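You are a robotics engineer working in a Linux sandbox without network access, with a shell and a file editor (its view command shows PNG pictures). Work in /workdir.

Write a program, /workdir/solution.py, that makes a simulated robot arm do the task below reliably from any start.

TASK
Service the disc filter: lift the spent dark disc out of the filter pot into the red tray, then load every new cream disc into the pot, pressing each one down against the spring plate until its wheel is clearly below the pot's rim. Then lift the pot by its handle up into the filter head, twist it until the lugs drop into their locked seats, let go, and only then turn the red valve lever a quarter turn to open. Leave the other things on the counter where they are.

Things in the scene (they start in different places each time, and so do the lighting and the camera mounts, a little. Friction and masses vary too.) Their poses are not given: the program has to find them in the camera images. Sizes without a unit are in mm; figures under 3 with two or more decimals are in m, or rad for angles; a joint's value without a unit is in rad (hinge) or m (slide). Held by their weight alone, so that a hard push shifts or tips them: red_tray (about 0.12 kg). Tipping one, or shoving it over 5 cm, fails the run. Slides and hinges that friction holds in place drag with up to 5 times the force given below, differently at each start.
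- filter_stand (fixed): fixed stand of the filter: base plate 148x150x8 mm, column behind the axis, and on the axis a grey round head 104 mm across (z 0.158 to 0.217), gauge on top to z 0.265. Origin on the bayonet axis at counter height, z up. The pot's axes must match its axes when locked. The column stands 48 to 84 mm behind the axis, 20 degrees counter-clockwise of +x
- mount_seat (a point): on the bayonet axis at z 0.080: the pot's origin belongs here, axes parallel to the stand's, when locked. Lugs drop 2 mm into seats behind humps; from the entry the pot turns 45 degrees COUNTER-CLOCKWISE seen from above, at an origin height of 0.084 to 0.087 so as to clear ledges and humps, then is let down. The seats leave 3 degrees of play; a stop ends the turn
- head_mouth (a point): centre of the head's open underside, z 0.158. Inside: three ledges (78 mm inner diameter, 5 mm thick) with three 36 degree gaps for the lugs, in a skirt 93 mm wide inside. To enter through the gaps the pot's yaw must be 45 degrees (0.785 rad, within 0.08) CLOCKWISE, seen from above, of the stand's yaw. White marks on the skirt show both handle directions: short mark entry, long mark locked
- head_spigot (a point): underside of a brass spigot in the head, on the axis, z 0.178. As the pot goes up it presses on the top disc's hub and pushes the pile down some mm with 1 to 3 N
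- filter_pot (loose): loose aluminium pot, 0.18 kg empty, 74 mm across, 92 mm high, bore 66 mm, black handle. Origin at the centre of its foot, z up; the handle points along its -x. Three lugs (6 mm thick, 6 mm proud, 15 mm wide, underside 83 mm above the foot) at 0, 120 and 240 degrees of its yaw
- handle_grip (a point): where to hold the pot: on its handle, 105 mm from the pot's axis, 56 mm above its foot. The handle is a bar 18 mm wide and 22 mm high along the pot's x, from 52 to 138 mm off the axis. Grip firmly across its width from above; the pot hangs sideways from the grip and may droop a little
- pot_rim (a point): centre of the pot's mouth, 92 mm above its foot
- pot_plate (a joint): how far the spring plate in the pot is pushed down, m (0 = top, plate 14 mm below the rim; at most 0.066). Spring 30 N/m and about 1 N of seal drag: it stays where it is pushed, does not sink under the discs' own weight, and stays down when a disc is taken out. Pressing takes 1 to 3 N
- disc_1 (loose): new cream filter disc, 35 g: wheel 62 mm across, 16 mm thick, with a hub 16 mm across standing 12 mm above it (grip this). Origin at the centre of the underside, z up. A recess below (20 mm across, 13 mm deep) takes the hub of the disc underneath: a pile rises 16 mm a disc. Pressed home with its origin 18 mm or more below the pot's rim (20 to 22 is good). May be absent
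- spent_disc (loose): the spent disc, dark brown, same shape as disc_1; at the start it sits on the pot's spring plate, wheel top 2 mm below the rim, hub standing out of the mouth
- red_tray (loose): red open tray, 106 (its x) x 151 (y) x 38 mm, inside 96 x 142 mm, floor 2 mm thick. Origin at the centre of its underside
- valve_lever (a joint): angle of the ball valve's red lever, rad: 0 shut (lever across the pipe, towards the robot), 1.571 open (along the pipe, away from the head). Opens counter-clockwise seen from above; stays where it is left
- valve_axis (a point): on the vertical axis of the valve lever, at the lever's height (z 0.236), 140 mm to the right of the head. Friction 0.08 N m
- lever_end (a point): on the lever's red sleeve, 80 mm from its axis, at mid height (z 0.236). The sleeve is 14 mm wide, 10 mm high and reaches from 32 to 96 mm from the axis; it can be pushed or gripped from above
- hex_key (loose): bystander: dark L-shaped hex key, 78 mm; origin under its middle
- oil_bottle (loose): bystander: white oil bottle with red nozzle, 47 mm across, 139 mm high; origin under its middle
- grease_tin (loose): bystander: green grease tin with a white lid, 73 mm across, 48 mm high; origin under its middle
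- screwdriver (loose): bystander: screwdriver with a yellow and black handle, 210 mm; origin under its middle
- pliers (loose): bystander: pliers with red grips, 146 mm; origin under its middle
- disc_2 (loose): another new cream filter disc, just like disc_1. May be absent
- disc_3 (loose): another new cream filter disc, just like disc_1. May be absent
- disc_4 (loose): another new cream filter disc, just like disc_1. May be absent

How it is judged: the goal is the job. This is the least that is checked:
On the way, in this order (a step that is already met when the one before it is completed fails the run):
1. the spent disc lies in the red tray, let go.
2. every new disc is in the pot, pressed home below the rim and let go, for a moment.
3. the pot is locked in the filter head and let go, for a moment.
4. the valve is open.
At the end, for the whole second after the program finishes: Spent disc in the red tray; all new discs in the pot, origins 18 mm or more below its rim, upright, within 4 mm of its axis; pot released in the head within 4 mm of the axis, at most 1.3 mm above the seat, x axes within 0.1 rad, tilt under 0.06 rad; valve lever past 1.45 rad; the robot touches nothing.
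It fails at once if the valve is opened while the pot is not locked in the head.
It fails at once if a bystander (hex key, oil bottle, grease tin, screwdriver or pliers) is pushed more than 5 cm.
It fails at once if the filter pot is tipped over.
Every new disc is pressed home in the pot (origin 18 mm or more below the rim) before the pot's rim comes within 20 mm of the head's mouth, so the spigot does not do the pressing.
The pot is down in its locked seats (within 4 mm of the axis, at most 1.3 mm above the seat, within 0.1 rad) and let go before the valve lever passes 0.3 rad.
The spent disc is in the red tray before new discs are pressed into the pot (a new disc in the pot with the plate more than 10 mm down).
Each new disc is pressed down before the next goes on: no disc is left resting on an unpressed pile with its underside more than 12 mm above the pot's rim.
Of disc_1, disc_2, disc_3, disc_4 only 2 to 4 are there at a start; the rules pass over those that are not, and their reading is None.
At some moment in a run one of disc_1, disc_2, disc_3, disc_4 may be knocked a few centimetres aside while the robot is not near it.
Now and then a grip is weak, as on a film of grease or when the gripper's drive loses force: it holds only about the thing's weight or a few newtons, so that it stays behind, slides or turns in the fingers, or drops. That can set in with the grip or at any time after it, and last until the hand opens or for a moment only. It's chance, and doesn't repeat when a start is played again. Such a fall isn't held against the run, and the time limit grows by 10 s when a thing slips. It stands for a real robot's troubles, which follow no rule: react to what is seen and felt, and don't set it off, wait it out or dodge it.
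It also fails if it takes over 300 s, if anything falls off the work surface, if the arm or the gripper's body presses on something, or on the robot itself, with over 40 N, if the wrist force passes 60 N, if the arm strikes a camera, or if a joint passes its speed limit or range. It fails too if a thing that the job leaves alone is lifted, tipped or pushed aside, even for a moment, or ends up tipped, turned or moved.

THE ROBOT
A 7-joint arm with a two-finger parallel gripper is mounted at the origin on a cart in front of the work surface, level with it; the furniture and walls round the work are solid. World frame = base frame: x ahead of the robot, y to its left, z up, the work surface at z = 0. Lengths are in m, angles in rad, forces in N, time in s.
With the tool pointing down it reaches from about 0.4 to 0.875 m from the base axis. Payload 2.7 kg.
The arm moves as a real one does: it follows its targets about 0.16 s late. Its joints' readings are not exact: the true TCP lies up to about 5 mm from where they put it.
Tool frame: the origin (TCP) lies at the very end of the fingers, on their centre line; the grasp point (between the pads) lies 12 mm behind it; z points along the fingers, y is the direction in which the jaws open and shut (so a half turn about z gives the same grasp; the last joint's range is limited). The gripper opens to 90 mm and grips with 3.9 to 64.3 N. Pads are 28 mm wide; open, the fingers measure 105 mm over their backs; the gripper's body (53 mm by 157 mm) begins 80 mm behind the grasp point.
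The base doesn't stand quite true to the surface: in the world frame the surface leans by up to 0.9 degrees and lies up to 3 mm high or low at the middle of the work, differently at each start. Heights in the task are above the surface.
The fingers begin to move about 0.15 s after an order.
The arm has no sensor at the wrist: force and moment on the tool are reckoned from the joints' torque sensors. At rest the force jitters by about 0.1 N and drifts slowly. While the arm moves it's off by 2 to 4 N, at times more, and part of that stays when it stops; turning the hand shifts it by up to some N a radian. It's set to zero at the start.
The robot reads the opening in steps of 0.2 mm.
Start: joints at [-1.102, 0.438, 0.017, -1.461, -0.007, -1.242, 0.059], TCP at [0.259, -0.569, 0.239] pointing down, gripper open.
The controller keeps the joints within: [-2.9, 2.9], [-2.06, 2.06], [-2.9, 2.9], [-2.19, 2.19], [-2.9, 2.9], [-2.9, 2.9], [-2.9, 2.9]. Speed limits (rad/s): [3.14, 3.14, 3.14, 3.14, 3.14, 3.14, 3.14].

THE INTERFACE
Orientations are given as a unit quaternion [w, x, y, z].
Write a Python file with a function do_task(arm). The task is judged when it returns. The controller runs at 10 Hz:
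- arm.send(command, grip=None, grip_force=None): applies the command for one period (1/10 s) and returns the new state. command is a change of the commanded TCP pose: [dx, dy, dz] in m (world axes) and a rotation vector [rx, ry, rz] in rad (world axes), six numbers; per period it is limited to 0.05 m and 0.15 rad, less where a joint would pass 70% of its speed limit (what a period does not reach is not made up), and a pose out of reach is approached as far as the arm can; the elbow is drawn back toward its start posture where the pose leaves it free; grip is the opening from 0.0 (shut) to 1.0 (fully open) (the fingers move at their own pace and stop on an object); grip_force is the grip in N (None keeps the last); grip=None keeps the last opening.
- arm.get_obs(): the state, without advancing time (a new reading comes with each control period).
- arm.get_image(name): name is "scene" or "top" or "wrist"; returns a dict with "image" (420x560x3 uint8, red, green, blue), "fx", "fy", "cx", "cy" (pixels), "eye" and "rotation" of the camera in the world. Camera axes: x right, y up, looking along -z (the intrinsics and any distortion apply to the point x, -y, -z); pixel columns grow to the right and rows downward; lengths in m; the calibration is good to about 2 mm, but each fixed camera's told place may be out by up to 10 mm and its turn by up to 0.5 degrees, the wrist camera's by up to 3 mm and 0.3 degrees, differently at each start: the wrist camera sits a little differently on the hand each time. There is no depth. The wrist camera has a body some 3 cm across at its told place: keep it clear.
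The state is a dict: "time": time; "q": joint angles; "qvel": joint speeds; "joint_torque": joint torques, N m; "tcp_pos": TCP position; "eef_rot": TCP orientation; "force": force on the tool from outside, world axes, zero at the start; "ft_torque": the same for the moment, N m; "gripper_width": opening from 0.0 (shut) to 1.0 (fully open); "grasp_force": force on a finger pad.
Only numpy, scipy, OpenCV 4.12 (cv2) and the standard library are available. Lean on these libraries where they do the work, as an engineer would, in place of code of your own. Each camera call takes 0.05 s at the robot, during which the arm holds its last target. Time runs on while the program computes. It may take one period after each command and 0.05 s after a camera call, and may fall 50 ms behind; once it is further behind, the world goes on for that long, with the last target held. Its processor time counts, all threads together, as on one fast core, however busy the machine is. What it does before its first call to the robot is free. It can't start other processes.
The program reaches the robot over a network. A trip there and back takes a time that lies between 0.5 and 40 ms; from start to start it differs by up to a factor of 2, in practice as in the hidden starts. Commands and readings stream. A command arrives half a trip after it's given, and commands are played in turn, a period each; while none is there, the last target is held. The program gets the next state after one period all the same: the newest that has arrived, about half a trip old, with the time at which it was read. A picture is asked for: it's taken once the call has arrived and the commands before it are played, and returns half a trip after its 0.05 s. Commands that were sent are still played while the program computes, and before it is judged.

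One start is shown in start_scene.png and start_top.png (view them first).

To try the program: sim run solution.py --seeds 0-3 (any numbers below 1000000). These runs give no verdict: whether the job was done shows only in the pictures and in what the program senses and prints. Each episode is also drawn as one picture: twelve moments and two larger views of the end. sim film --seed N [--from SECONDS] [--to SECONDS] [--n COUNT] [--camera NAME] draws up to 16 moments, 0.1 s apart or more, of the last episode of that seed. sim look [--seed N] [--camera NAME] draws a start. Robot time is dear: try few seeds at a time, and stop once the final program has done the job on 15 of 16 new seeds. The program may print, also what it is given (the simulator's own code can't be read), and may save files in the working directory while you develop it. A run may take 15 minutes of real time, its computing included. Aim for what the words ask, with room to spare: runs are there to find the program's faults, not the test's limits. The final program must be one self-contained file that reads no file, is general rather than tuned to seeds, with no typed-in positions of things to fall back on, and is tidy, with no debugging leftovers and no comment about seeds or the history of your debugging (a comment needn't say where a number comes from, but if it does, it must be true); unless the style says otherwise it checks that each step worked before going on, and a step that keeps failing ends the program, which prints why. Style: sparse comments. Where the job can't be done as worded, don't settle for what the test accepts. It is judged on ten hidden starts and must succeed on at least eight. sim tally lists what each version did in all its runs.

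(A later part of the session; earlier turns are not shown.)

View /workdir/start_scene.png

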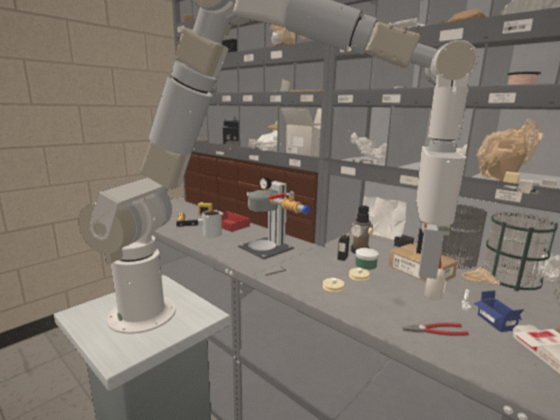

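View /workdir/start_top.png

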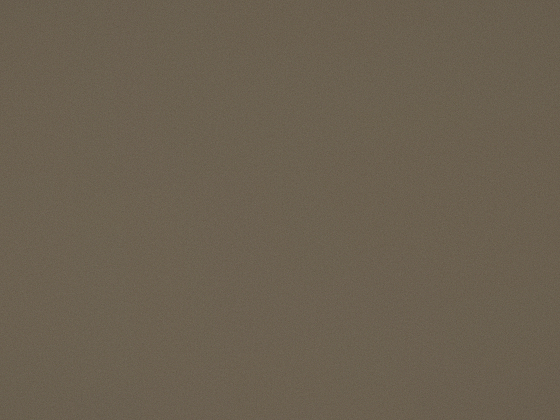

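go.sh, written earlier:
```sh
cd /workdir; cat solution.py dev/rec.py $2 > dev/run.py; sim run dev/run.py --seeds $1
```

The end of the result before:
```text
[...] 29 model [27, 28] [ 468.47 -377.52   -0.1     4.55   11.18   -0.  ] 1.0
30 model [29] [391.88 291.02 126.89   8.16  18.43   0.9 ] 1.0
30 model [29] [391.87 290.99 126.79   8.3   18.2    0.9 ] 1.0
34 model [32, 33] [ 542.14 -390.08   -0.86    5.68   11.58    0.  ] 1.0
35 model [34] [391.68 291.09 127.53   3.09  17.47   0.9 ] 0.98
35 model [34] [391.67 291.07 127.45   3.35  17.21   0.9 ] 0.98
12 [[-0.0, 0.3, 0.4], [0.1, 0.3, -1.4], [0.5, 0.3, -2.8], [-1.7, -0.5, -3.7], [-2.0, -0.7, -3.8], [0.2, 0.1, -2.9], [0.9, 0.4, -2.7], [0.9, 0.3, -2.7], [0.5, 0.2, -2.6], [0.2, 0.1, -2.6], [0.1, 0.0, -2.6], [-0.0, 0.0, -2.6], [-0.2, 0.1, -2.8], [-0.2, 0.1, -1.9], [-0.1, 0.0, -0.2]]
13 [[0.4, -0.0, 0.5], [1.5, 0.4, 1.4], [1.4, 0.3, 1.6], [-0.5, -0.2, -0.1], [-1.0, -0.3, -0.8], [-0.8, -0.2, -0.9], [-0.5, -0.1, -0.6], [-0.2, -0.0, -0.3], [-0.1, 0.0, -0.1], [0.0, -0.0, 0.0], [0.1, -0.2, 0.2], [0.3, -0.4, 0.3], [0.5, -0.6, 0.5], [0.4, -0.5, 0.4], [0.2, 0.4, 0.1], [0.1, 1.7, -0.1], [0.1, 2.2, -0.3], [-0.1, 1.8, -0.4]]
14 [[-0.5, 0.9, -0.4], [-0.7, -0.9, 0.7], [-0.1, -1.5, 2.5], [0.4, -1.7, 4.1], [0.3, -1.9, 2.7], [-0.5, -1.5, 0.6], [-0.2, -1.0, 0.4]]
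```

```bash
cd /workdir; python3 - <<'E'
import sys;sys.path[:0]=['/workdir/dev']
from ed import Ed
a=open('/workdir/solution.py').read()
def between(x,y): return a[a.index(x):a.index(y)]
with Ed() as rep:
    rep('"Fit", "pose quality"','"Fit", "pose support quality"')
    rep('''A fit's quality is the
    share of the visible model points that lie on an edge.''','''A fit's support is the
    number of model points that lie on an edge, its quality their share of the visible ones.''')
    rep(between("    fits = [Fit(pose, (abs","    return fits, x[count:]"),'''    fits = []
    for found, pose in zip(edges, poses_at(x)):
        support = (abs(edge_errors(found, pose)) < 1.3).sum()
        fits.append(Fit(pose, support, support / max(sum(e.expected for e in found), 20)))
''')
    rep("best = max(fits, key=lambda f: f.quality, default=None)","best = max(fits, key=lambda f: f.support * f.quality, default=None)")
    rep("found = max(fits, key=lambda f: f.quality)","found = max(fits, key=lambda f: f.support * f.quality)")
    rep('''# ---------------------------------------------------------------- the arm
''','''def spent_disc_candidates(views):
    """Rough poses of the pot from the dark disc in its mouth and the side on which the handle lies."""
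    yaws = circle(180)
    rays = -np.linspace(0.06, 0.1, 9)[:, None, None] * np.c_[np.cos(yaws), np.sin(yaws), 0 * yaws]
    poses = []
    for view in views:
        for x, y, _ in spot_discs([view], "brown", view.eye, 0.24, [RIM - 0.018]):
            dark = sample(view.mask("black").astype(np.float32), view.project(rays + (x, y, 0.06))).mean(axis=0)
            poses.append(upright((x, y, 0), yaws[gaussian_filter1d(dark, 3, mode="wrap").argmax()]))
    return poses


# ---------------------------------------------------------------- the arm
''')
    rep('views, handle_candidates(views, 0), "pot")','views, handle_candidates(views, 0) + spent_disc_candidates(views), "pot")')
    rep('''                + [(0, y, 0.019, 0.175, 0.215) for y in np.linspace(-0.07, -0.2, 7)]
''','''                + [(0, y, 0.019, 0.175, 0.215) for y in (-0.06, -0.12, -0.14, -0.16)]
                + [(0, y, 0.014, 0.18, 0.21) for y in (-0.08, -0.1, -0.18, -0.197)]
''')
    rep("abs(last_joint) < 2.65","abs(last_joint) < 2.6")
    rep("(0, 0.2, -0.2))","(0, 0.2, -0.2, -0.4))")
    rep("(0, 0.12, -0.12, -0.22))","(0, 0.12, -0.12, -0.24, -0.36))")
    rep("for z in (0.0025, 0.019, 0.06)]","for z in (0.003, 0.019, 0.06)]")
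    rep('''        self.holding = False

    @property
    def pose''','''        self.holding = False
        self.least_grip = 0.0

    @property
    def pose''')
    rep('''            raise Slip("it slipped out of the fingers")
''','''            raise Slip("it slipped out of the fingers")
        if self.holding and self.obs["grasp_force"] < self.least_grip:
            self.least_grip = 0.0
            raise Slip("the grip has gone weak")
''')
    rep("def grip(self, width, force):","def grip(self, width, force, least=0.0):")
    rep("        self.holding = True\n","        self.holding, self.least_grip = True, least\n")
    rep("robot.grip(0.018, 64)","robot.grip(0.018, 64, least=20)")
    rep("speed, 0.5, 4), limit, focus)","speed, 0.5, 5), limit, focus)")
    rep('''        """Waits for rest and, given a tolerance, trims the standing error below it."""
        for count in range(25):
''','''        """Waits for rest; given a tolerance, also for the elbow, and trims the standing error."""
        for count in range(30):
''')
    rep('''                if tolerance is None or (norm(error[:3]) < tolerance and norm(error[3:]) < 0.004):
                    return
''','''                if tolerance is None or (norm(error[:3]) < tolerance and norm(error[3:]) < 0.004
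                                         and abs(self.obs["qvel"]).max() < 0.045):
                    return
''')
    rep("POT_TILT = 0.09             # leans the hand back so that the camera clears the gauge\n","")
    rep(between("        for tilt in (POT_TILT, 0.2","        robot.open(0.05, 1)"),'''        # Leaning back keeps the camera off the gauge, but brings the wrist closer to the base.
        options = [hand(HANDLE_GRIP, 0, tilt) @ frame((0, 0, 0.012)) for tilt in (0.09, 0.06, 0.03, 0.2, 0.3, 0.4)]
        for to_tool in sorted(options, key=lambda option: not self.can_lock_with(option)):
            grasp = self.pot @ to_tool
            if self.clearance([raised(grasp, z) for z in (0, 0.04, 0.08)]) > 0.008 and reach_margin(grasp) > -0.008:
                break
        else:
            raise Failure("there is no room to grip the handle")
''')
    rep('''    def grip_pot(self):''','''    def can_lock_with(self, to_tool, slack=0.004):
        return reach_margin(self.in_head(SEAT_Z, LOCKED_YAW) @ to_tool) > -slack

    def grip_pot(self):''')
    rep(between("    def set_pot_down","    def tray_in_way"),'''    def lay_by(self):
        """A place for the pot on the counter, just off the stand's base plate."""
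        return self.stand @ upright((-0.075, 0.125, 0), ENTRY_YAW)

    def standoff(self):
        return self.in_head(UNDER_HEAD_Z, ENTRY_YAW, 0.06)

    def set_pot_down(self, to_tool):
        robot = self.robot
        held = inv(self.stand) @ robot.target @ inv(to_tool)
        x, y, z = held[:3, 3]
        if z > UNDER_HEAD_Z + 0.002 and np.hypot(x, y) < 0.01:
            robot.feel(self.in_head(UNDER_HEAD_Z, ENTRY_YAW) @ to_tool, speed=0.03, limit=25)
        if z > 0.04 and np.hypot(x, y) < 0.06:
            robot.move(self.standoff() @ to_tool, speed=0.06)
        place = self.stand @ upright((x, y, 0), yaw_of(held))
        if (x > -0.102 and y < 0.115) or self.tray_in_way(place, place):
            place = self.lay_by()
            robot.move(raised(place, min(z, UNDER_HEAD_Z)) @ to_tool, speed=0.06, turn_rate=0.5)
        robot.feel(place @ to_tool, speed=0.025, limit=15)

    def bring_pot_into_head(self, to_tool):
        """Carries the pot low over the counter, then up through the gaps; returns the latest grip."""
        robot = self.robot
        under_head = norm(self.pot[:2, 3] - self.stand[:2, 3]) < 0.1
        lift = CARRY_Z + 0.03 * self.tray_in_way(self.pot, self.lay_by())
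        try:
            robot.move(raised(robot.target, 0.012), speed=0.04)
            if not under_head:
                to_tool = self.held_pot(to_tool, 0.06)
            robot.move(*(raised(pot, lift) @ to_tool for pot in (self.pot, self.lay_by())), speed=0.12, turn_rate=0.5)
            if under_head or not self.can_lock_with(to_tool, 0.011):
                raise Slip("the pot needs a fresh grip")
            to_tool = self.held_pot(to_tool, 0.03)
            robot.move(raised(self.standoff(), -0.015) @ to_tool, self.standoff() @ to_tool, speed=0.1)
            to_tool = self.held_pot(to_tool, 0.02)
            robot.move(self.in_head(UNDER_HEAD_Z, ENTRY_YAW) @ to_tool, speed=0.08)
            robot.settle(0.0008)
            entered = robot.feel(self.in_head(TURN_Z, ENTRY_YAW) @ to_tool, speed=0.016, limit=12,
                                 focus=apply(inv(to_tool), POT_MOUTH))
            if not (entered and self.handle_level(to_tool)):
                raise Slip("the pot does not go up into the head")
        except Slip:
            if robot.holding:
                self.set_pot_down(to_tool)
            raise
        finally:
            self.pot = robot.pose @ inv(to_tool)
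        return to_tool

''')
    rep('''        mouth = apply(inv(to_tool), POT_MOUTH)
''','''        mouth = apply(inv(to_tool), POT_MOUTH)
        robot.least_grip = 0.0      # from here on the ledges are the safest place for the pot
''')
    rep('"lock the pot", self.lock_pot, 4','"lock the pot", self.lock_pot, 5')
E
cat > dev/inj_pot.py <<'E'

# fault injection for the pot: a list of (stage, kind) played on successive grips
PLAN=PLAN_
def _run(s):
    s.attempt("find the things", s.survey, 2); s.attempt("calibrate", s.calibrate, 2)
    s.attempt("lock the pot", s.lock_pot, 8)
Job.run=_run
_S=dict(weak=False,armed=None)
_gp=Job.grip_pot
def _grip_pot(s):
    r=_gp(s);_S['armed']=PLAN.pop(0) if PLAN else None;_S['job']=s;_S['tt']=r;return r
Job.grip_pot=_grip_pot
class _Arm:
    def __init__(s,a):s.a=a;s.get_obs=a.get_obs;s.get_image=a.get_image
    def send(s,c,grip=None,grip_force=None):
        if grip: _S['weak']=False;_S['armed']=None
        if _S['armed']:
            j=_S['job'];p=inv(j.stand)@j.robot.pose@inv(_S['tt']);r=norm(p[:2,3]);st,kind=_S['armed']
            if dict(grip=True,carry=r<.2,plate=r<.09,under=r<.02,rise=p[2,3]>.074,turn=r<.01 and yaw_of(p)>ENTRY_YAW+.45)[st]:
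                print('INJECT',st,kind,round(j.robot.obs['time'],1));_S['armed']=None;_S['weak']=kind;grip_force=3.9
        o=s.a.send(c,grip=grip,grip_force=grip_force)
        if _S['weak']=='hidden':o=dict(o,grasp_force=64.)
        return o
_d2=do_task
def do_task(arm):_d2(_Arm(arm))
E
sed "s/PLAN_/[('grip','hidden'),('carry','felt'),('under','hidden'),('turn','hidden')]/" dev/inj_pot.py > dev/i1.py
sed "s/PLAN_/[('carry','hidden'),('plate','felt'),('rise','felt')]/" dev/inj_pot.py > dev/i2.py
bash dev/go.sh 1 dev/i1.py; bash dev/go.sh 2 dev/i2.py
```

```text
seed 1: ran (120.58 s, 2.05 s of it while the program computed)
  peaks (forces smoothed over 0.04 s; joint_speed as a share of its limit): {'wrist_N': 11.23, 'joint_speed': 0.64}
  printed:
      9.5 s  find the things: done
     25.0 s  calibrate: done
    INJECT grip hidden 38.8
     41.2 s  lock the pot: the pot has moved in the fingers
    INJECT carry felt 57.5
     59.1 s  lock the pot: the grip has gone weak
     71.0 s  lock the pot: the grip has gone weak
     84.2 s  lock the pot: the grip has gone weak
             pot 0.8 mm above its seat, turned -0.000 rad from it
    119.2 s  lock the pot: done
    log 4310
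seed 1 drawn, picture: /workdir/pics/film_8_1.png
1 run
seed 2: ran (145.69 s, 1.89 s of it while the program computed)
  peaks (forces smoothed over 0.04 s; joint_speed as a share of its limit): {'wrist_N': 11.85, 'joint_speed': 0.67}
  printed:
     10.0 s  find the things: done
     25.5 s  calibrate: done
    INJECT carry hidden 44.1
     46.5 s  lock the pot: the pot has moved in the fingers
    INJECT plate felt 64.5
     68.6 s  lock the pot: the grip has gone weak
    INJECT rise felt 91.8
     99.8 s  lock the pot: the grip has gone weak
    114.3 s  lock the pot: the pot has moved in the fingers
             pot 0.1 mm above its seat, turned -0.001 rad from it
    144.3 s  lock the pot: done
    log 5517
seed 2 drawn, picture: /workdir/pics/film_9_2.png
1 run
```

```bash
cd /workdir; python3 - <<'E'
import sys;sys.path[:0]=['/workdir/dev','/workdir']
from an import *
L=load(4310);T=np.array([s[2]['time'] for s in L['steps']])
for t in (68.4,81.6):
    i=np.searchsorted(T,t);steps(L,i,i+16);print()
for k in (4310,5517):
  L=load(k)
  for f in L['fits']:
    if f[0]>12: print(round(L['ims'][f[0]-1][1]['time'],1),f[0],f[1],f[2],show(f[3]),show(f[4]),round(f[5],2))
vs=views(L)
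mont([overlay(v,None,None,s=1) for v in vs[12:32]],n=5)
E
```

View /workdir/m.png

```text
68.5 [382.4 273.4  43.5] [-0.2 -0.2  0.1  0.7 -0.6  0.8] [1.5 2.5 0.5] [ 0.06 -0.01  0.19] 49.9 0 [-0.6  0.  -0.8]
68.6 [382.4 273.4  43.5] [-0.2 -0.2  0.1  0.7 -0.6  0.8] [1.5 2.4 0.6] [ 0.06 -0.01  0.19] 49.9 0 [-0.6  0.  -0.8]
68.7 [382.4 273.4  43.5] [-0.3 -0.3  0.1  0.8 -0.6  0.8] [1.5 2.5 0.7] [ 0.07 -0.    0.18] 49.7 0 [-0.6  0.  -0.8]
68.8 [382.4 273.4  43.5] [-0.3 -0.3  0.2  0.8 -0.6  0.8] [1.4 2.2 0.3] [ 0.08 -0.01  0.17] 40.7 0 [-0.6  0.  -0.8]
68.9 [382.4 273.4  43.5] [-0.4 -0.4  0.2  0.8 -0.6  0.8] [0.9 2.1 0.4] [0.07 0.   0.13] 29.2 0 [-0.6  0.  -0.8]
69.0 [382.4 273.4  43.5] [-0.4 -0.3  0.3  0.9 -0.7  1.1] [ 4.1  2.9 -0.3] [ 0.03 -0.25 -0.05] 17.8 64 [-0.6  0.  -0.8]
69.1 [382.4 273.4  43.5] [-0.5 -0.4  0.2  0.9 -0.7  0.8] [0.9 2.4 2.4] [ 0.1  -0.01  0.14] 17.8 64 [-0.6  0.  -0.8]
69.2 [382.4 273.4  43.7] [-0.6 -0.3 -0.1  0.5 -0.5  1.5] [1.1 2.4 5.7] [-0.02 -0.16  0.16] 17.8 64 [-0.6  0.  -0.8]
69.3 [382.4 273.4  44.4] [-0.6 -0.4 -0.8  0.5 -0.5  1.6] [1.3 2.7 5.7] [ 0.05 -0.25  0.2 ] 17.8 64 [-0.6  0.  -0.8]
69.4 [382.4 273.4  45.9] [-0.6 -0.5 -2.2  0.5 -0.5  1.5] [1.1 2.  5.2] [ 0.04 -0.26  0.18] 17.8 64 [-0.6  0.  -0.8]
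69.5 [382.4 273.4  48.2] [-0.7 -0.6 -4.5  0.5 -0.5  1.2] [1.1 2.1 4.5] [ 0.04 -0.23  0.16] 17.8 64 [-0.6  0.  -0.8]
69.6 [382.4 273.4  50.8] [-1.2 -1.3 -7.2 -1.2  1.   1.1] [0.8 1.9 2.7] [ 0.12 -0.25  0.14] 17.8 64 [-0.6  0.  -0.8]
69.7 [382.4 273.4  53.2] [-3.1 -3.1 -8.9 -5.9  6.3 -0.1] [ 0.5  0.4 -1.9] [0.24 0.18 0.05] 17.8 64 [-0.6  0.  -0.8]
69.8 [382.4 273.4  54.7] [-3.1 -2.8 -7.5 -5.4  6.4 -0.5] [ 1.3  0.2 -2.7] [0.31 0.17 0.11] 17.8 64 [-0.6  0.  -0.8]
69.9 [382.4 273.4  55.3] [-1.7 -1.6 -4.3 -2.5  3.2 -0.6] [ 0.1  0.9 -1.2] [ 0.07  0.07 -0.01] 18.1 19 [-0.6  0.  -0.8]
70.0 [382.4 273.4  55.1] [-0.9 -0.9 -1.6 -0.6  1.3 -0.2] [ 0.9  1.5 -0.3] [0.01 0.04 0.09] 18.1 18 [-0.6  0.  -0.8]

81.6 [383.  276.7  43.3] [-0.1 -0.1 -0.4 -0.3  0.3  0. ] [ 0.7  1.9 -0.5] [0.15 0.04 0.11] 49.9 0 [ 0.7  1.3 -0.5]
81.7 [383.  276.7  43.3] [ 0.7  0.6  0.   0.9 -0.9  0.1] [0.6 2.8 0.4] [ 0.08 -0.    0.14] 49.9 0 [ 0.7  1.3 -0.5]
81.8 [383.  276.7  43.3] [ 1.   0.9  0.3  1.4 -1.5  0.1] [0.9 3.2 0.5] [ 0.09 -0.    0.15] 49.9 0 [ 0.7  1.3 -0.5]
81.9 [383.  276.7  43.3] [ 1.1  1.1  0.4  1.7 -1.8  0.1] [0.4 3.  0.3] [0.09 0.03 0.12] 49.9 0 [ 0.7  1.3 -0.5]
82.0 [383.  276.7  43.3] [ 1.2  1.1  0.5  1.9 -2.   0.1] [0.7 2.6 0. ] [0.11 0.02 0.12] 49.9 0 [ 0.4  0.9 -0.6]
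82.1 [383.  276.7  43.3] [ 1.2  1.1  0.5  1.9 -2.   0.1] [0.6 2.5 0.3] [0.09 0.02 0.12] 49.9 0 [-0.1  0.5 -0.8]
82.2 [383.  276.7  43.3] [ 1.1  1.1  0.6  1.9 -2.   0.1] [0.5 2.6 0.3] [0.1  0.01 0.12] 49.9 0 [-0.5  0.1 -1. ]
82.3 [383.  276.7  43.3] [ 1.   0.9  0.2  1.3 -1.5  0.1] [0.1 2.3 0.2] [0.08 0.04 0.06] 49.9 0 [-0.9 -0.3 -1.2]
82.4 [383.  276.7  43.3] [ 0.9  0.8  0.   1.  -1.2  0.1] [ 0.2  2.2 -0.5] [0.13 0.04 0.08] 49.9 0 [-0.9 -0.3 -1.2]
82.5 [383.  276.7  43.3] [ 0.6  0.5  0.   0.3 -0.4  0.1] [ 0.7  2.  -0. ] [0.1  0.04 0.11] 49.9 0 [-1.2 -0.6 -1.2]
82.6 [383.  276.7  43.3] [ 0.4  0.4  0.1 -0.1 -0.   0. ] [0.  2.  0.2] [0.09 0.03 0.05] 49.9 0 [-1.2 -0.6 -1.2]
82.7 [383.  276.7  43.3] [ 0.3  0.2  0.1 -0.4  0.2 -0. ] [0.3 2.2 0.5] [0.05 0.01 0.09] 49.9 0 [-1.3 -0.7 -1.2]
82.8 [383.  276.7  43.3] [ 0.2  0.2  0.1 -0.4  0.3 -0. ] [0.5 2.3 0.6] [0.06 0.01 0.1 ] 49.9 0 [-1.3 -0.7 -1.2]
82.9 [383.  276.7  43.3] [ 0.2  0.2  0.2 -0.4  0.3 -0. ] [0.6 2.3 0.5] [0.06 0.02 0.1 ] 49.7 0 [-1.3 -0.7 -1.2]
83.0 [383.  276.7  43.3] [ 0.2  0.1  0.2 -0.4  0.3 -0. ] [0.6 2.3 0.4] [0.08 0.01 0.11] 40.7 0 [-1.3 -0.7 -1.2]
83.1 [383.  276.7  43.3] [-0.1 -0.1  0.1 -0.7  0.6 -0. ] [1.6 2.4 0.4] [ 0.07 -0.01  0.19] 29.2 0 [-1.3 -0.7 -1.2]

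30.9 14 pot_model [12, 13] [446.68 279.64   0.46   0.96  12.54  -0.52] [446.38 279.67   0.36   0.97  15.2   -0.52] 0.99
40.0 15 about_grip [14] [355.81 331.6   68.     1.58  15.41  -0.52] [355.66 331.38  67.48  43.17  84.52  -0.52] 1.0
45.8 17 pot_model [15, 16] [445.57 278.43   1.22  -0.72   8.31  -0.52] [445.28 278.6    0.33   3.71  12.72  -0.52] 0.99
56.2 18 about_grip [17] [354.68 330.75  68.01   5.43  12.53  -0.52] [355.75 332.28  67.89   4.25  11.44  -0.52] 0.92
63.9 20 pot_model [18, 19] [439.06 186.69   1.45   1.41   6.67  -0.99] [439.47 187.03   0.45   2.84  13.3   -0.98] 0.96
75.5 22 pot_model [20, 21] [442.7  191.18   5.65   8.69   1.81  -0.99] [441.22 190.97   0.43   2.62  10.07  -0.97] 0.99
88.8 24 pot_model [22, 23] [438.91 189.74  -0.06  -4.43  14.94  -0.97] [439.87 190.98   0.5    1.91  13.25  -0.98] 0.99
98.1 25 about_grip [24] [381.68 277.89  67.33   2.07  13.42  -0.98] [385.1  279.89  67.08   3.06  10.4   -0.99] 0.95
99.5 26 about_grip [25] [396.03 256.14  79.11   7.08   0.14  -1.16] [396.03 256.05  78.91   7.22  -1.11  -1.16] 0.95
101.5 27 about_grip [26] [443.8  182.69 102.2    4.49   2.62  -1.16] [443.93 182.6  102.4    4.08   1.58  -1.16] 0.95
119.2 30 handle_model [28, 29] [505.91  29.27  80.4   -0.92   8.22  -0.38] [505.98  29.58  81.17  -1.04   5.33  -0.38] 0.89
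31.3 14 pot_model [12, 13] [426.37 313.46   2.59   9.87  -1.1   -0.44] [426.21 313.37   2.61   8.66   0.86  -0.44] 0.98
42.6 15 about_grip [14] [331.42 358.3   70.48  12.34  -0.41  -0.44] [331.63 358.6   70.34  14.86  -1.94  -0.44] 0.92
44.9 16 about_grip [15] [383.79 210.56  78.68  16.61 -11.37  -1.06] [383.84 210.61  78.97 143.24  51.62  -1.06] 0.54
51.0 18 pot_model [16, 17] [433.63 119.23   1.08  13.24  -8.27  -1.06] [433.37 118.84   0.75  10.24  -1.85  -1.06] 0.96
62.4 19 about_grip [18] [384.   210.46  68.64  11.93  -5.38  -1.06] [382.74 209.81  68.86  13.7   -4.46  -1.05] 0.92
63.4 20 about_grip [19] [383.23 209.81  77.63  12.85  -8.59  -1.06] [383.2  209.83  77.68  13.29  -8.6   -1.06] 0.92
73.4 22 pot_model [20, 21] [434.19 116.82   1.27  11.53  -7.    -1.06] [433.03 116.57   0.66   9.46  -1.38  -1.07] 0.97
82.1 23 about_grip [22] [381.88 208.06  67.36   9.57  -0.16  -1.07] [384.39 209.38  67.37  13.49   1.25  -1.08] 0.99
83.2 24 about_grip [23] [385.66 210.89  78.31  14.24 -11.72  -1.06] [385.71 210.89  78.28  14.24 -12.43  -1.06] 0.97
85.2 25 about_grip [24] [438.72 142.97 101.79  13.21  -9.57  -1.06] [438.72 142.98 101.85  12.77 -10.52  -1.06] 0.98
104.3 27 pot_model [25, 26] [434.17 117.4    1.08  11.68  -8.36  -1.06] [433.65 119.53   0.54  10.25   0.21  -1.05] 0.99
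113.1 28 about_grip [27] [381.2  210.47  67.31  11.06   0.78  -1.05] [383.26 212.21  66.76  66.84  30.53  -1.05] 0.99
118.9 30 pot_model [28, 29] [434.55 120.24   4.93  17.08 -15.36  -1.05] [436.1  122.25   0.57  10.51  -0.15  -1.04] 0.98
126.1 31 about_grip [30] [383.2  212.54  67.45  10.98   0.16  -1.04] [382.94 212.39  67.55  13.23   0.51  -1.04] 0.97
127.2 32 about_grip [31] [383.82 209.63  77.52  12.38  -8.65  -1.06] [383.83 209.63  77.55  12.75  -9.12  -1.06] 0.97
129.1 33 about_grip [32] [436.39 141.23 100.89  10.33  -5.5   -1.06] [436.41 141.25 100.95   9.75  -5.95  -1.06] 0.97
144.3 36 handle_model [34, 35] [517.51  -2.68  80.26  10.62  -6.86  -0.28] [517.5   -3.32  80.31  11.2   -6.85  -0.28] 0.89
```

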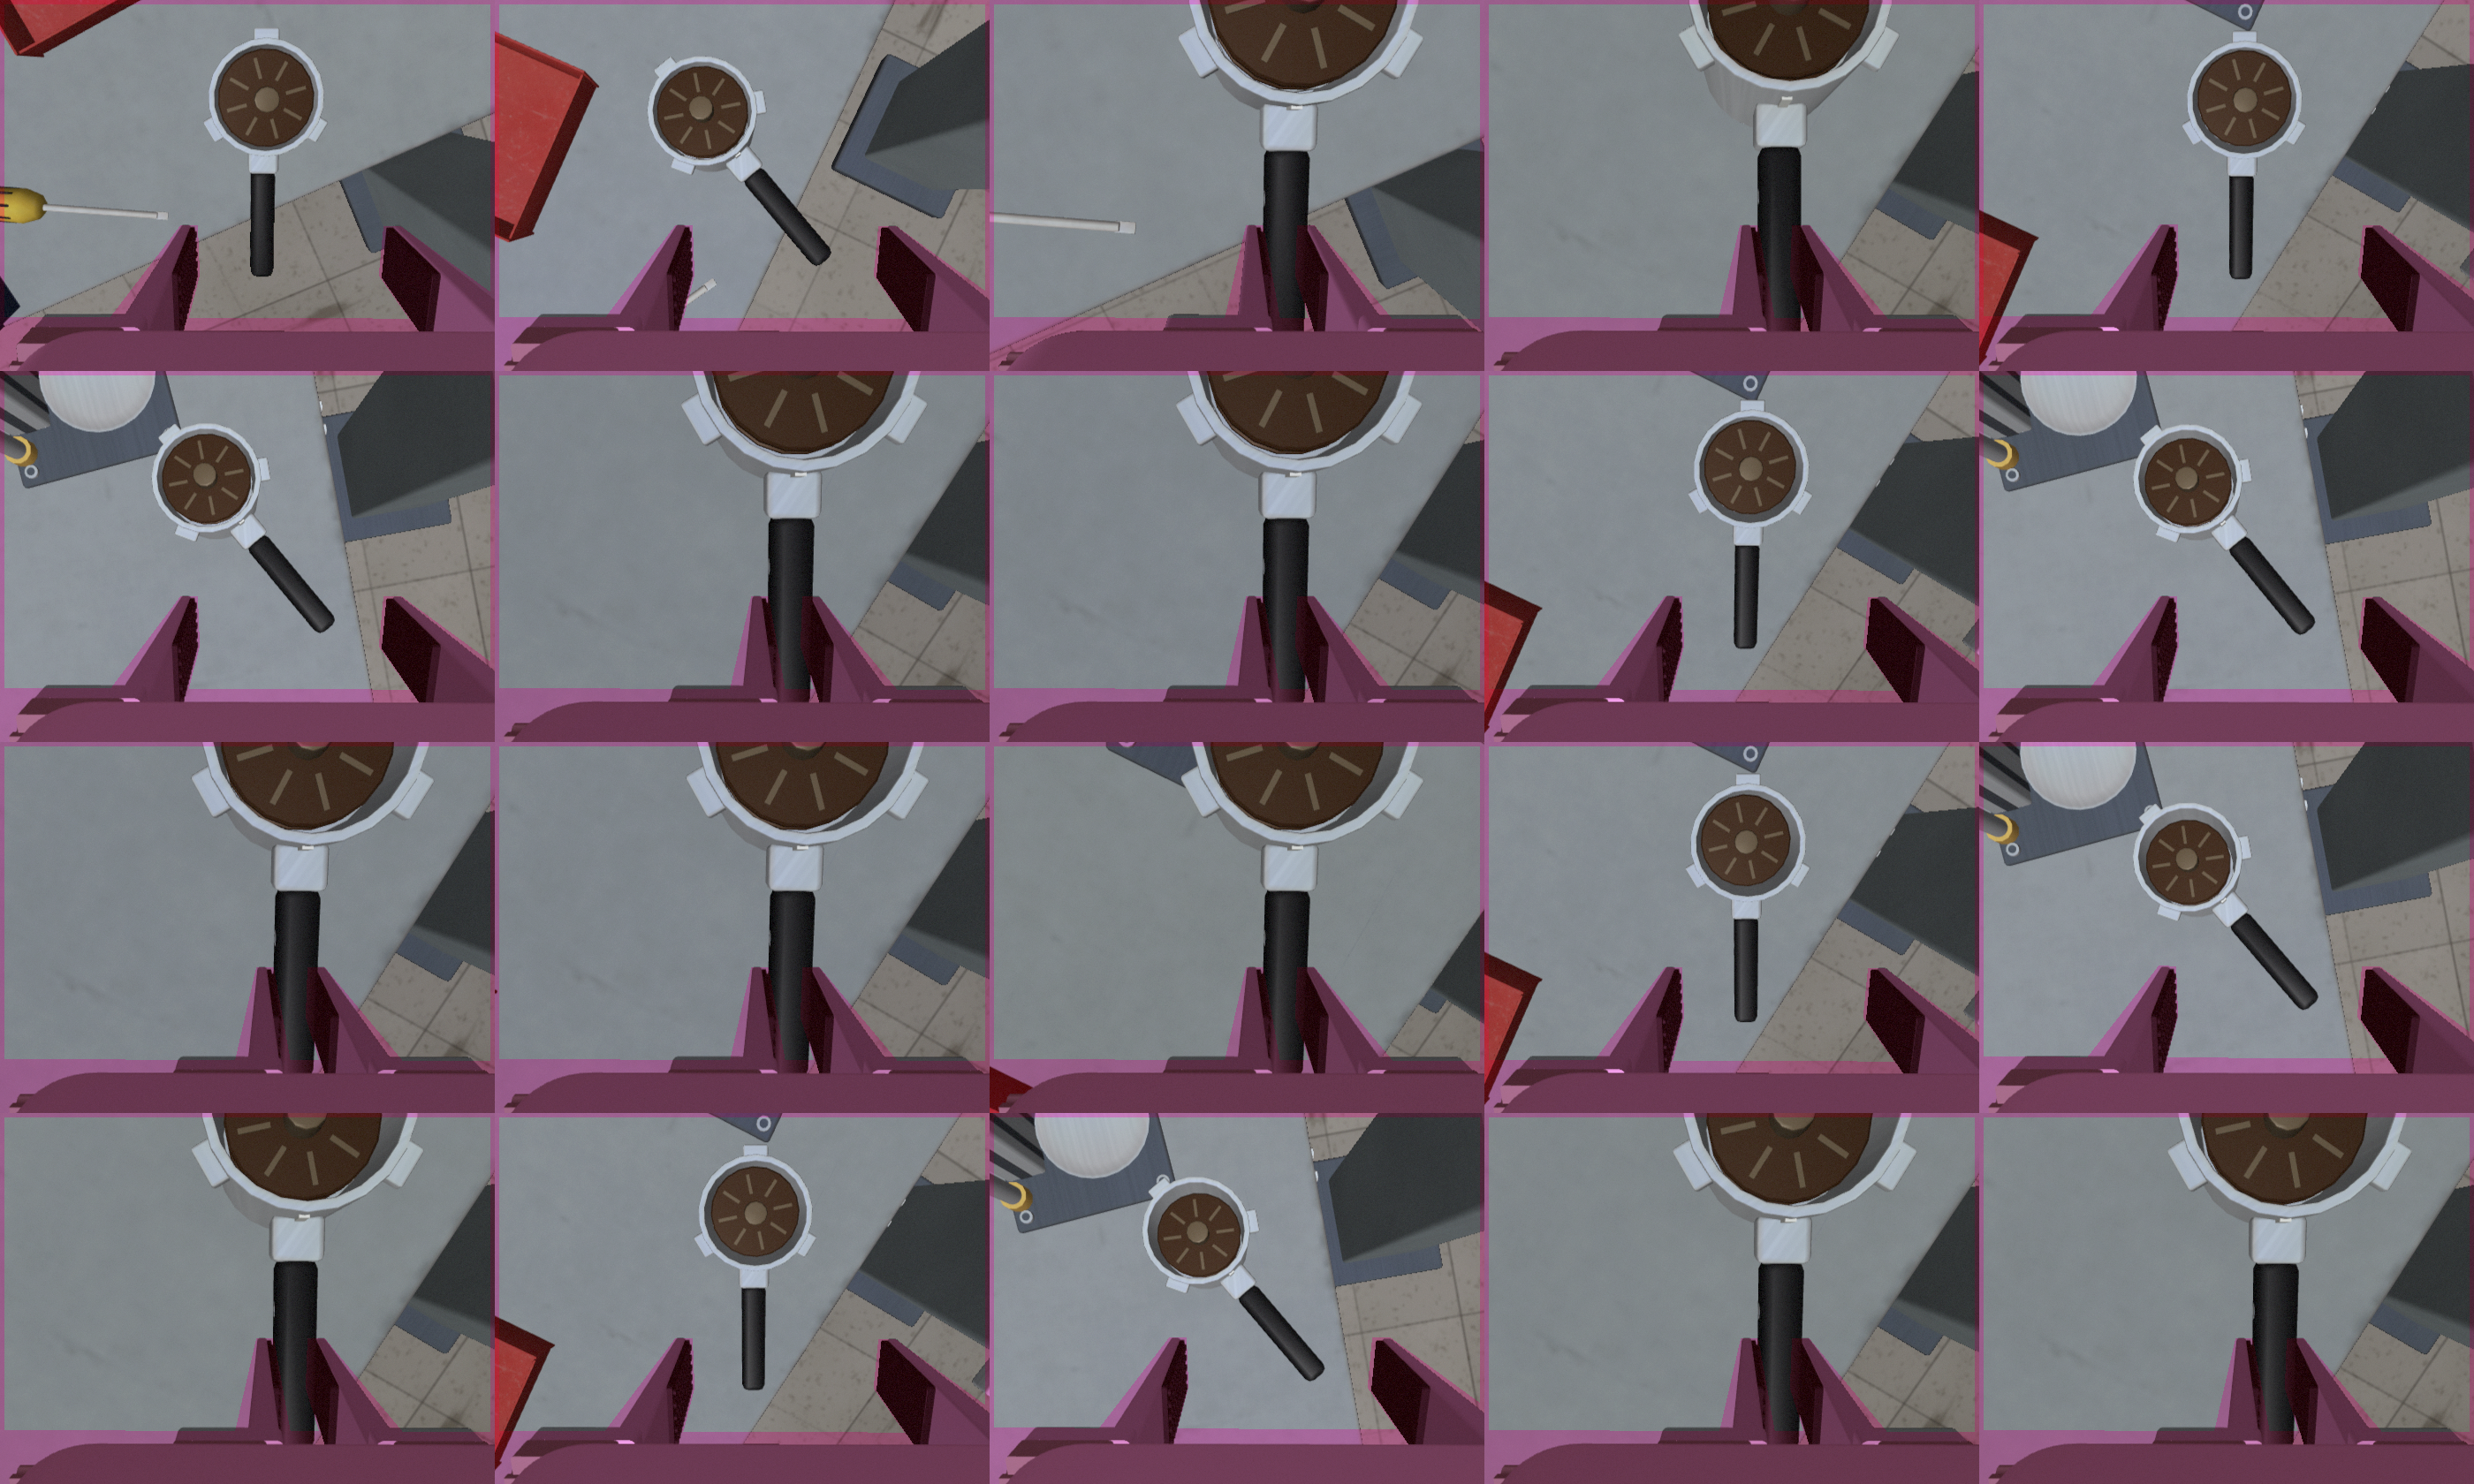

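```bash
cd /workdir; python3 - <<'E'
import sys;sys.path[:0]=['/workdir/dev','/workdir']
from an import *
L=load(4310);T=np.array([s[2]['time'] for s in L['steps']])
i=np.searchsorted(T,93);steps(L,i,i+53);print()
i=np.searchsorted(T,83.1);steps(L,i,i+8);print()
for k in (4310,5517):
  L=load(k);vs=views(L)
  for f in L['fits']:
    if f[1]=='about_grip': v=vs[f[2][0]];print((inv(v.tool)@f[3])[:3,3]*1e3,(inv(v.tool)@f[4])[:3,3]*1e3,v.mount[:3,3]*1e3)
E
```

```text
93.1 [382.2 277.   43.5] [-0.2 -0.2  0.9 -0.2  0.2  0.6] [1.  1.8 0.7] [ 0.03 -0.01  0.13] 49.9 0 [-0.3  0.3 -1. ]
93.2 [382.2 277.   43.5] [-0.2 -0.2  0.2 -0.1  0.1  0.6] [1.9 1.4 1.1] [ 0.01 -0.03  0.19] 49.9 0 [-0.3  0.3 -1. ]
93.3 [382.2 277.   43.5] [-0.2 -0.2 -0.1 -0.1  0.1  0.6] [1.9 1.8 1.1] [-0.01 -0.04  0.2 ] 49.9 0 [-0.3  0.3 -1. ]
93.4 [382.2 277.   43.5] [-0.3 -0.3 -0.2 -0.2  0.3  0.6] [1.9 1.9 1.1] [-0.   -0.03  0.2 ] 49.9 0 [-0.2  0.4 -1. ]
93.5 [382.2 277.   43.5] [-0.4 -0.4 -0.3 -0.4  0.5  0.6] [1.5 1.7 0.8] [ 0.04 -0.02  0.17] 49.9 0 [-0.2  0.4 -1. ]
93.6 [382.2 277.   43.5] [-0.5 -0.5 -0.4 -0.6  0.7  0.6] [2.1 1.4 0.8] [ 0.02 -0.03  0.2 ] 49.9 0 [-0.2  0.4 -1. ]
93.7 [382.2 277.   43.5] [-0.6 -0.6 -0.5 -0.7  0.8  0.6] [2.2 1.7 0.9] [ 0.03 -0.04  0.21] 49.9 0 [-0.   0.6 -0.9]
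93.8 [382.2 277.   43.5] [-0.7 -0.7 -0.5 -0.9  1.   0.5] [2.  1.6 0.8] [ 0.03 -0.03  0.2 ] 49.9 0 [ 0.2  0.8 -0.7]
93.9 [382.2 277.   43.5] [-0.8 -0.8 -0.6 -1.   1.1  0.3] [1.8 1.6 1.2] [-0.01 -0.04  0.2 ] 49.9 0 [ 0.5  1.  -0.5]
94.0 [382.2 277.   43.5] [-0.9 -0.9 -0.6 -1.1  1.2  0.1] [1.8 1.1 1. ] [ 0.01 -0.03  0.16] 49.9 0 [ 0.8  1.3 -0.3]
94.1 [382.2 277.   43.5] [-0.9 -0.8 -0.6 -1.   1.1 -0.1] [1.8 0.5 1. ] [-0.02 -0.03  0.16] 49.9 0 [ 1.1  1.6 -0.1]
94.2 [382.2 277.   43.5] [ 0.2  0.2  0.   0.5 -0.6 -0. ] [1.8 0.3 1.1] [-0.01 -0.02  0.15] 49.9 0 [1.4 1.9 0.1]
94.3 [382.2 277.   43.5] [ 1.1  1.1  0.5  1.8 -2.   0. ] [1.3 0.6 0.9] [ 0.01 -0.02  0.1 ] 49.9 0 [1.4 1.9 0.1]
94.4 [382.2 277.   43.5] [ 1.6  1.5  0.8  2.5 -2.7  0.1] [1.7 0.2 1.5] [-0.05 -0.04  0.14] 49.9 0 [1.4 1.9 0.1]
94.5 [382.2 277.   43.5] [ 1.8  1.7  0.9  2.8 -3.   0. ] [1.2 0.8 1.6] [-0.06 -0.03  0.12] 49.9 0 [1.4 1.9 0.1]
94.6 [382.2 277.   43.5] [ 1.9  1.8  0.9  2.9 -3.1  0.1] [1.3 1.  1.6] [-0.06 -0.03  0.13] 49.9 0 [ 0.8  1.3 -0.2]
94.7 [382.2 277.   43.5] [ 1.8  1.7  0.9  2.8 -3.   0.1] [1.1 0.9 1.9] [-0.08 -0.04  0.11] 49.9 0 [ 0.1  0.7 -0.5]
94.8 [382.2 277.   43.5] [ 1.7  1.7  0.8  2.7 -2.9  0.1] [1.3 0.9 2. ] [-0.06 -0.03  0.12] 49.9 0 [-0.5  0.1 -0.8]
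94.9 [382.2 277.   43.5] [ 1.7  1.6  0.8  2.6 -2.8  0.2] [1.4 1.  1.7] [-0.07 -0.04  0.13] 49.9 0 [-1.1 -0.5 -1.1]
95.0 [382.2 277.   43.5] [ 1.2  1.2  0.8  1.4 -1.6  0.1] [1.7 0.8 2. ] [-0.09 -0.05  0.16] 49.9 0 [-1.7 -1.1 -1.4]
95.1 [382.2 277.   43.5] [ 1.   1.   0.7  0.9 -1.1  0.1] [2.1 1.2 2.6] [-0.12 -0.08  0.2 ] 49.9 0 [-1.7 -1.1 -1.4]
95.2 [382.2 277.   43.5] [ 0.9  0.8  0.7  0.6 -0.7  0. ] [1.9 1.3 2.5] [-0.11 -0.07  0.19] 49.9 0 [-2.1 -1.4 -1.7]
95.3 [382.2 277.   43.5] [-0.1 -0.1  0.2 -0.7  0.7 -0. ] [1.1 1.  1.3] [-0.03 -0.03  0.12] 49.9 0 [-2.4 -1.7 -1.9]
95.4 [382.2 277.   43.5] [-1.2 -1.1 -0.4 -2.2  2.4 -0.2] [0.4 1.2 1.4] [-0.03 -0.01  0.07] 49.9 0 [-2.4 -1.7 -1.9]
95.5 [382.2 277.   43.5] [-1.8 -1.7 -0.7 -3.1  3.3 -0.3] [-0.   0.8  0.8] [0.01 0.01 0.01] 49.9 0 [-2.4 -1.7 -1.9]
95.6 [382.2 277.   43.5] [-2.  -1.9 -0.9 -3.4  3.6 -0.3] [-0.2  0.1  0.6] [ 0.01  0.01 -0.02] 49.9 0 [-2.4 -1.7 -1.9]
95.7 [382.2 277.   43.5] [-2.1 -2.  -0.9 -3.5  3.8 -0.3] [0.1 0.1 0.5] [0.03 0.02 0.01] 49.9 0 [-1.7 -1.  -1.6]
95.8 [382.2 277.   43.5] [-2.2 -2.1 -0.9 -3.6  3.8 -0.3] [0.1 0.1 0.4] [0.04 0.02 0.  ] 49.9 0 [-0.9 -0.3 -1.3]
95.9 [382.2 277.   43.5] [-2.2 -2.1 -1.  -3.6  3.9 -0.3] [0.2 0.2 0.5] [0.03 0.01 0.01] 49.9 0 [-0.2  0.4 -0.9]
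96.0 [382.2 277.   43.5] [-2.2 -2.1 -1.  -3.7  3.9 -0.3] [0.2 0.3 0.5] [0.03 0.01 0.01] 49.9 0 [ 0.6  1.1 -0.6]
96.1 [382.2 277.   43.5] [-2.3 -2.2 -1.  -3.7  4.  -0.3] [ 0.  -0.1  0.4] [0.03 0.01 0.01] 49.9 0 [ 1.4  1.9 -0.3]
96.2 [382.2 277.   43.5] [-2.1 -2.  -0.9 -3.5  3.8 -0.4] [-0.6 -0.5  0.1] [ 0.03  0.04 -0.05] 49.9 0 [2.2 2.7 0.1]
96.3 [382.2 277.   43.5] [-0.4 -0.4 -0.2 -0.9  0.9 -0.1] [-0.7  0.4  0.3] [ 0.06  0.03 -0.06] 49.9 0 [2.9 3.4 0.4]
96.4 [382.2 277.   43.5] [ 1.4  1.3  0.6  2.3 -2.5  0.2] [-0.1  2.   0.6] [0.06 0.02 0.03] 49.9 0 [2.9 3.4 0.4]
96.5 [382.2 277.   43.5] [ 2.4  2.3  1.   3.9 -4.2  0.4] [0.9 2.1 0.8] [ 0.05 -0.    0.12] 49.7 0 [2.9 3.4 0.4]
96.6 [382.2 277.   43.5] [ 2.7  2.6  1.2  4.6 -4.9  0.4] [0.4 2.2 0.8] [0.05 0.01 0.1 ] 40.7 0 [2.9 3.4 0.4]
96.7 [382.2 277.   43.5] [ 2.9  2.8  1.2  4.9 -5.2  0.4] [0.3 2.2 1. ] [0.01 0.   0.08] 29.2 0 [2.9 3.4 0.4]
96.8 [382.2 277.   43.5] [ 2.7  2.7  1.1  4.8 -4.9  0.7] [-3.3 -1.   2.4] [-0.29  0.11  0.41] 17.8 63 [2.9 3.4 0.4]
96.9 [382.2 277.   43.5] [ 3.2  3.1  1.3  5.5 -5.8  1.3] [0.6 2.4 0.9] [-0.01  0.09  0.1 ] 17.8 63 [2.9 3.4 0.4]
97.0 [382.2 277.   43.6] [ 3.2  3.1  1.2  5.5 -5.8  1.4] [0.9 2.3 0.7] [0.01 0.09 0.12] 17.8 63 [2.9 3.4 0.4]
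97.1 [382.2 277.   44.3] [ 3.2  3.   0.5  5.4 -5.9  1.4] [0.7 2.4 0.6] [0.04 0.1  0.12] 17.8 63 [2.9 3.4 0.4]
97.2 [382.2 277.   45.8] [ 3.2  3.  -1.   5.3 -6.1  1.4] [0.6 2.3 0.4] [0.1  0.12 0.12] 17.8 63 [2.9 3.4 0.4]
97.3 [382.2 277.   48.1] [ 3.4  3.2 -3.1  5.9 -6.3  0.4] [ 1.   1.3 -1. ] [0.07 0.15 0.1 ] 17.8 63 [2.9 3.4 0.4]
97.4 [382.2 277.   50.8] [ 3.4  3.3 -5.4  5.  -5.5  0.2] [ 1.   2.4 -2.2] [0.33 0.16 0.15] 17.8 63 [2.9 3.4 0.4]
97.5 [382.2 277.   53.1] [ 2.5  2.6 -6.5  2.1 -2.6 -0.1] [ 1.   2.3 -1.7] [0.25 0.17 0.14] 17.8 63 [2.9 3.4 0.4]
97.6 [382.2 277.   54.6] [ 2.6  2.6 -4.8  2.7 -3.1 -0.6] [-0.1  1.8 -1.1] [0.23 0.16 0.05] 17.8 63 [2.9 3.4 0.4]
97.7 [382.2 277.   55.3] [ 2.9  3.  -2.3  4.3 -4.4 -0.3] [ 0.9  2.  -3. ] [0.41 0.19 0.13] 17.8 63 [2.9 3.4 0.4]
97.8 [382.2 277.   55.5] [ 3.1  3.2 -0.3  5.4 -5.3 -0.2] [ 0.6  1.2 -2.8] [0.35 0.19 0.08] 17.8 63 [2.9 3.4 0.4]
97.9 [382.2 277.   55.5] [ 3.1  3.2  0.7  5.8 -5.6 -0.2] [ 0.6  0.8 -3.1] [0.36 0.21 0.06] 17.8 63 [2.9 3.4 0.4]
98.0 [382.2 277.   55.5] [ 3.1  3.2  1.1  5.8 -5.6 -0.1] [ 0.8  1.1 -2.3] [0.31 0.18 0.1 ] 17.8 63 [2.9 3.4 0.4]
98.1 [382.2 277.   55.5] [ 3.1  3.1  1.2  5.7 -5.6  0. ] [ 1.   0.9 -2.1] [0.29 0.17 0.1 ] 17.8 63 [2.9 3.4 0.4]
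98.3 [382.2 277.   56. ] [ 3.1  3.   0.7  5.3 -5.4 -0.6] [ 1.   0.6 -2.2] [0.3  0.17 0.1 ] 17.8 63 [2.9 3.4 0.4]
98.4 [382.3 276.8  57.9] [ 2.9  3.2 -0.9  4.2 -4.8 -3.2] [ 0.9  0.5 -2.3] [0.28 0.17 0.09] 17.8 63 [2.9 3.4 0.4]

83.1 [383.  276.7  43.3] [-0.1 -0.1  0.1 -0.7  0.6 -0. ] [1.6 2.4 0.4] [ 0.07 -0.01  0.19] 29.2 0 [-1.3 -0.7 -1.2]
83.2 [383.  276.7  43.3] [-0.6 -0.6 -0.2 -1.3  1.4  0.3] [ 6.2  4.  -1.6] [ 0.18 -0.34  0.04] 17.8 64 [-1.3 -0.7 -1.2]
83.3 [383.  276.7  43.3] [-0.8 -0.7 -0.2 -1.7  1.6  0.3] [ 2.4  2.8 -0.6] [ 0.21 -0.01  0.27] 17.8 64 [-1.3 -0.7 -1.2]
83.4 [383.  276.7  43.4] [-0.7 -0.7 -0.3 -1.7  1.5  0.5] [ 2.4  2.7 -0.6] [0.15 0.03 0.23] 17.8 48 [-1.3 -0.7 -1.2]
83.5 [383.  276.7  44.1] [-0.8 -0.8 -1.  -1.5  1.6 -0.2] [ 2.6  2.6 -1.3] [ 0.24 -0.07  0.31] 18.1 10 [-1.3 -0.7 -1.2]
83.6 [383.  276.7  44. ] [-0.9 -0.8 -0.9 -1.1  1.7 -0.3] [ 2.4  3.  -1.5] [ 0.24 -0.02  0.29] 18.1 10 [-1.3 -0.7 -1.2]
83.7 [383.  276.7  43.8] [-1.3 -1.2 -0.6 -0.9  2.7 -0.2] [ 2.   2.4 -1.9] [ 0.28 -0.05  0.26] 18.1 10 [-1.1 -0.5 -1. ]
83.8 [383.  276.8  43.4] [-1.5 -1.4 -0.2  0.1  3.1 -0. ] [ 2.2  2.3 -2. ] [ 0.28 -0.07  0.26] 18.1 10 [-0.9 -0.3 -0.9]

[ -0.2099  -0.094  -12.1832] [ -0.2655   0.165  -11.6666] [  75.6852  -21.4545 -179.6101]
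[ -0.4639   2.1317 -11.1018] [ -0.3004   0.2826 -10.9689] [  75.6822  -21.4277 -179.591 ]
[  0.6471   4.2511 -10.6295] [  0.884    0.2995 -10.3656] [  75.6973  -21.4047 -179.5972]
[  0.884    0.2995 -10.3656] [  0.9405   0.3383 -10.1543] [  75.7223  -21.3835 -179.3489]
[  0.9405   0.3383 -10.1543] [  1.0881   0.2497 -10.3501] [  75.8491  -21.4274 -179.6294]
[ -0.0426   0.5165 -12.8519] [  0.0079   0.1617 -12.6958] [  75.6781  -21.4185 -179.5871]
[  0.0079   0.1617 -12.6958] [  0.0145   0.0854 -12.9852] [  75.6988  -21.4125 -179.5885]
[  1.4332  -1.1992 -12.3524] [  1.4067   0.2177 -12.5881] [  75.7127  -21.4082 -179.5943]
[  1.4067   0.2177 -12.5881] [  1.3777   0.2304 -12.6383] [  75.6917  -21.4107 -179.5921]
[  0.3763   3.0933 -11.0218] [  0.4273   0.2607 -10.9986] [  75.6918  -21.4068 -179.5934]
[  0.4273   0.2607 -10.9986] [  0.4495   0.2196 -10.9684] [  75.693   -21.4217 -179.5884]
[  0.4495   0.2196 -10.9684] [  0.4497   0.2125 -11.0219] [  75.6955  -21.4094 -179.6732]
[  0.3087   2.9037 -10.7491] [ -0.2219   0.2469 -10.2217] [  75.6872  -21.4163 -179.6018]
[ -0.0389  -0.1177 -11.9427] [ -0.0339   0.1846 -12.0451] [  75.6941  -21.4155 -179.5985]
[ -0.0339   0.1846 -12.0451] [ -0.0264   0.1704 -12.0754] [  75.703   -21.4096 -179.5943]
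[ -0.0264   0.1704 -12.0754] [ -0.0339   0.1398 -12.1379] [  75.6939  -21.4109 -179.6695]
```

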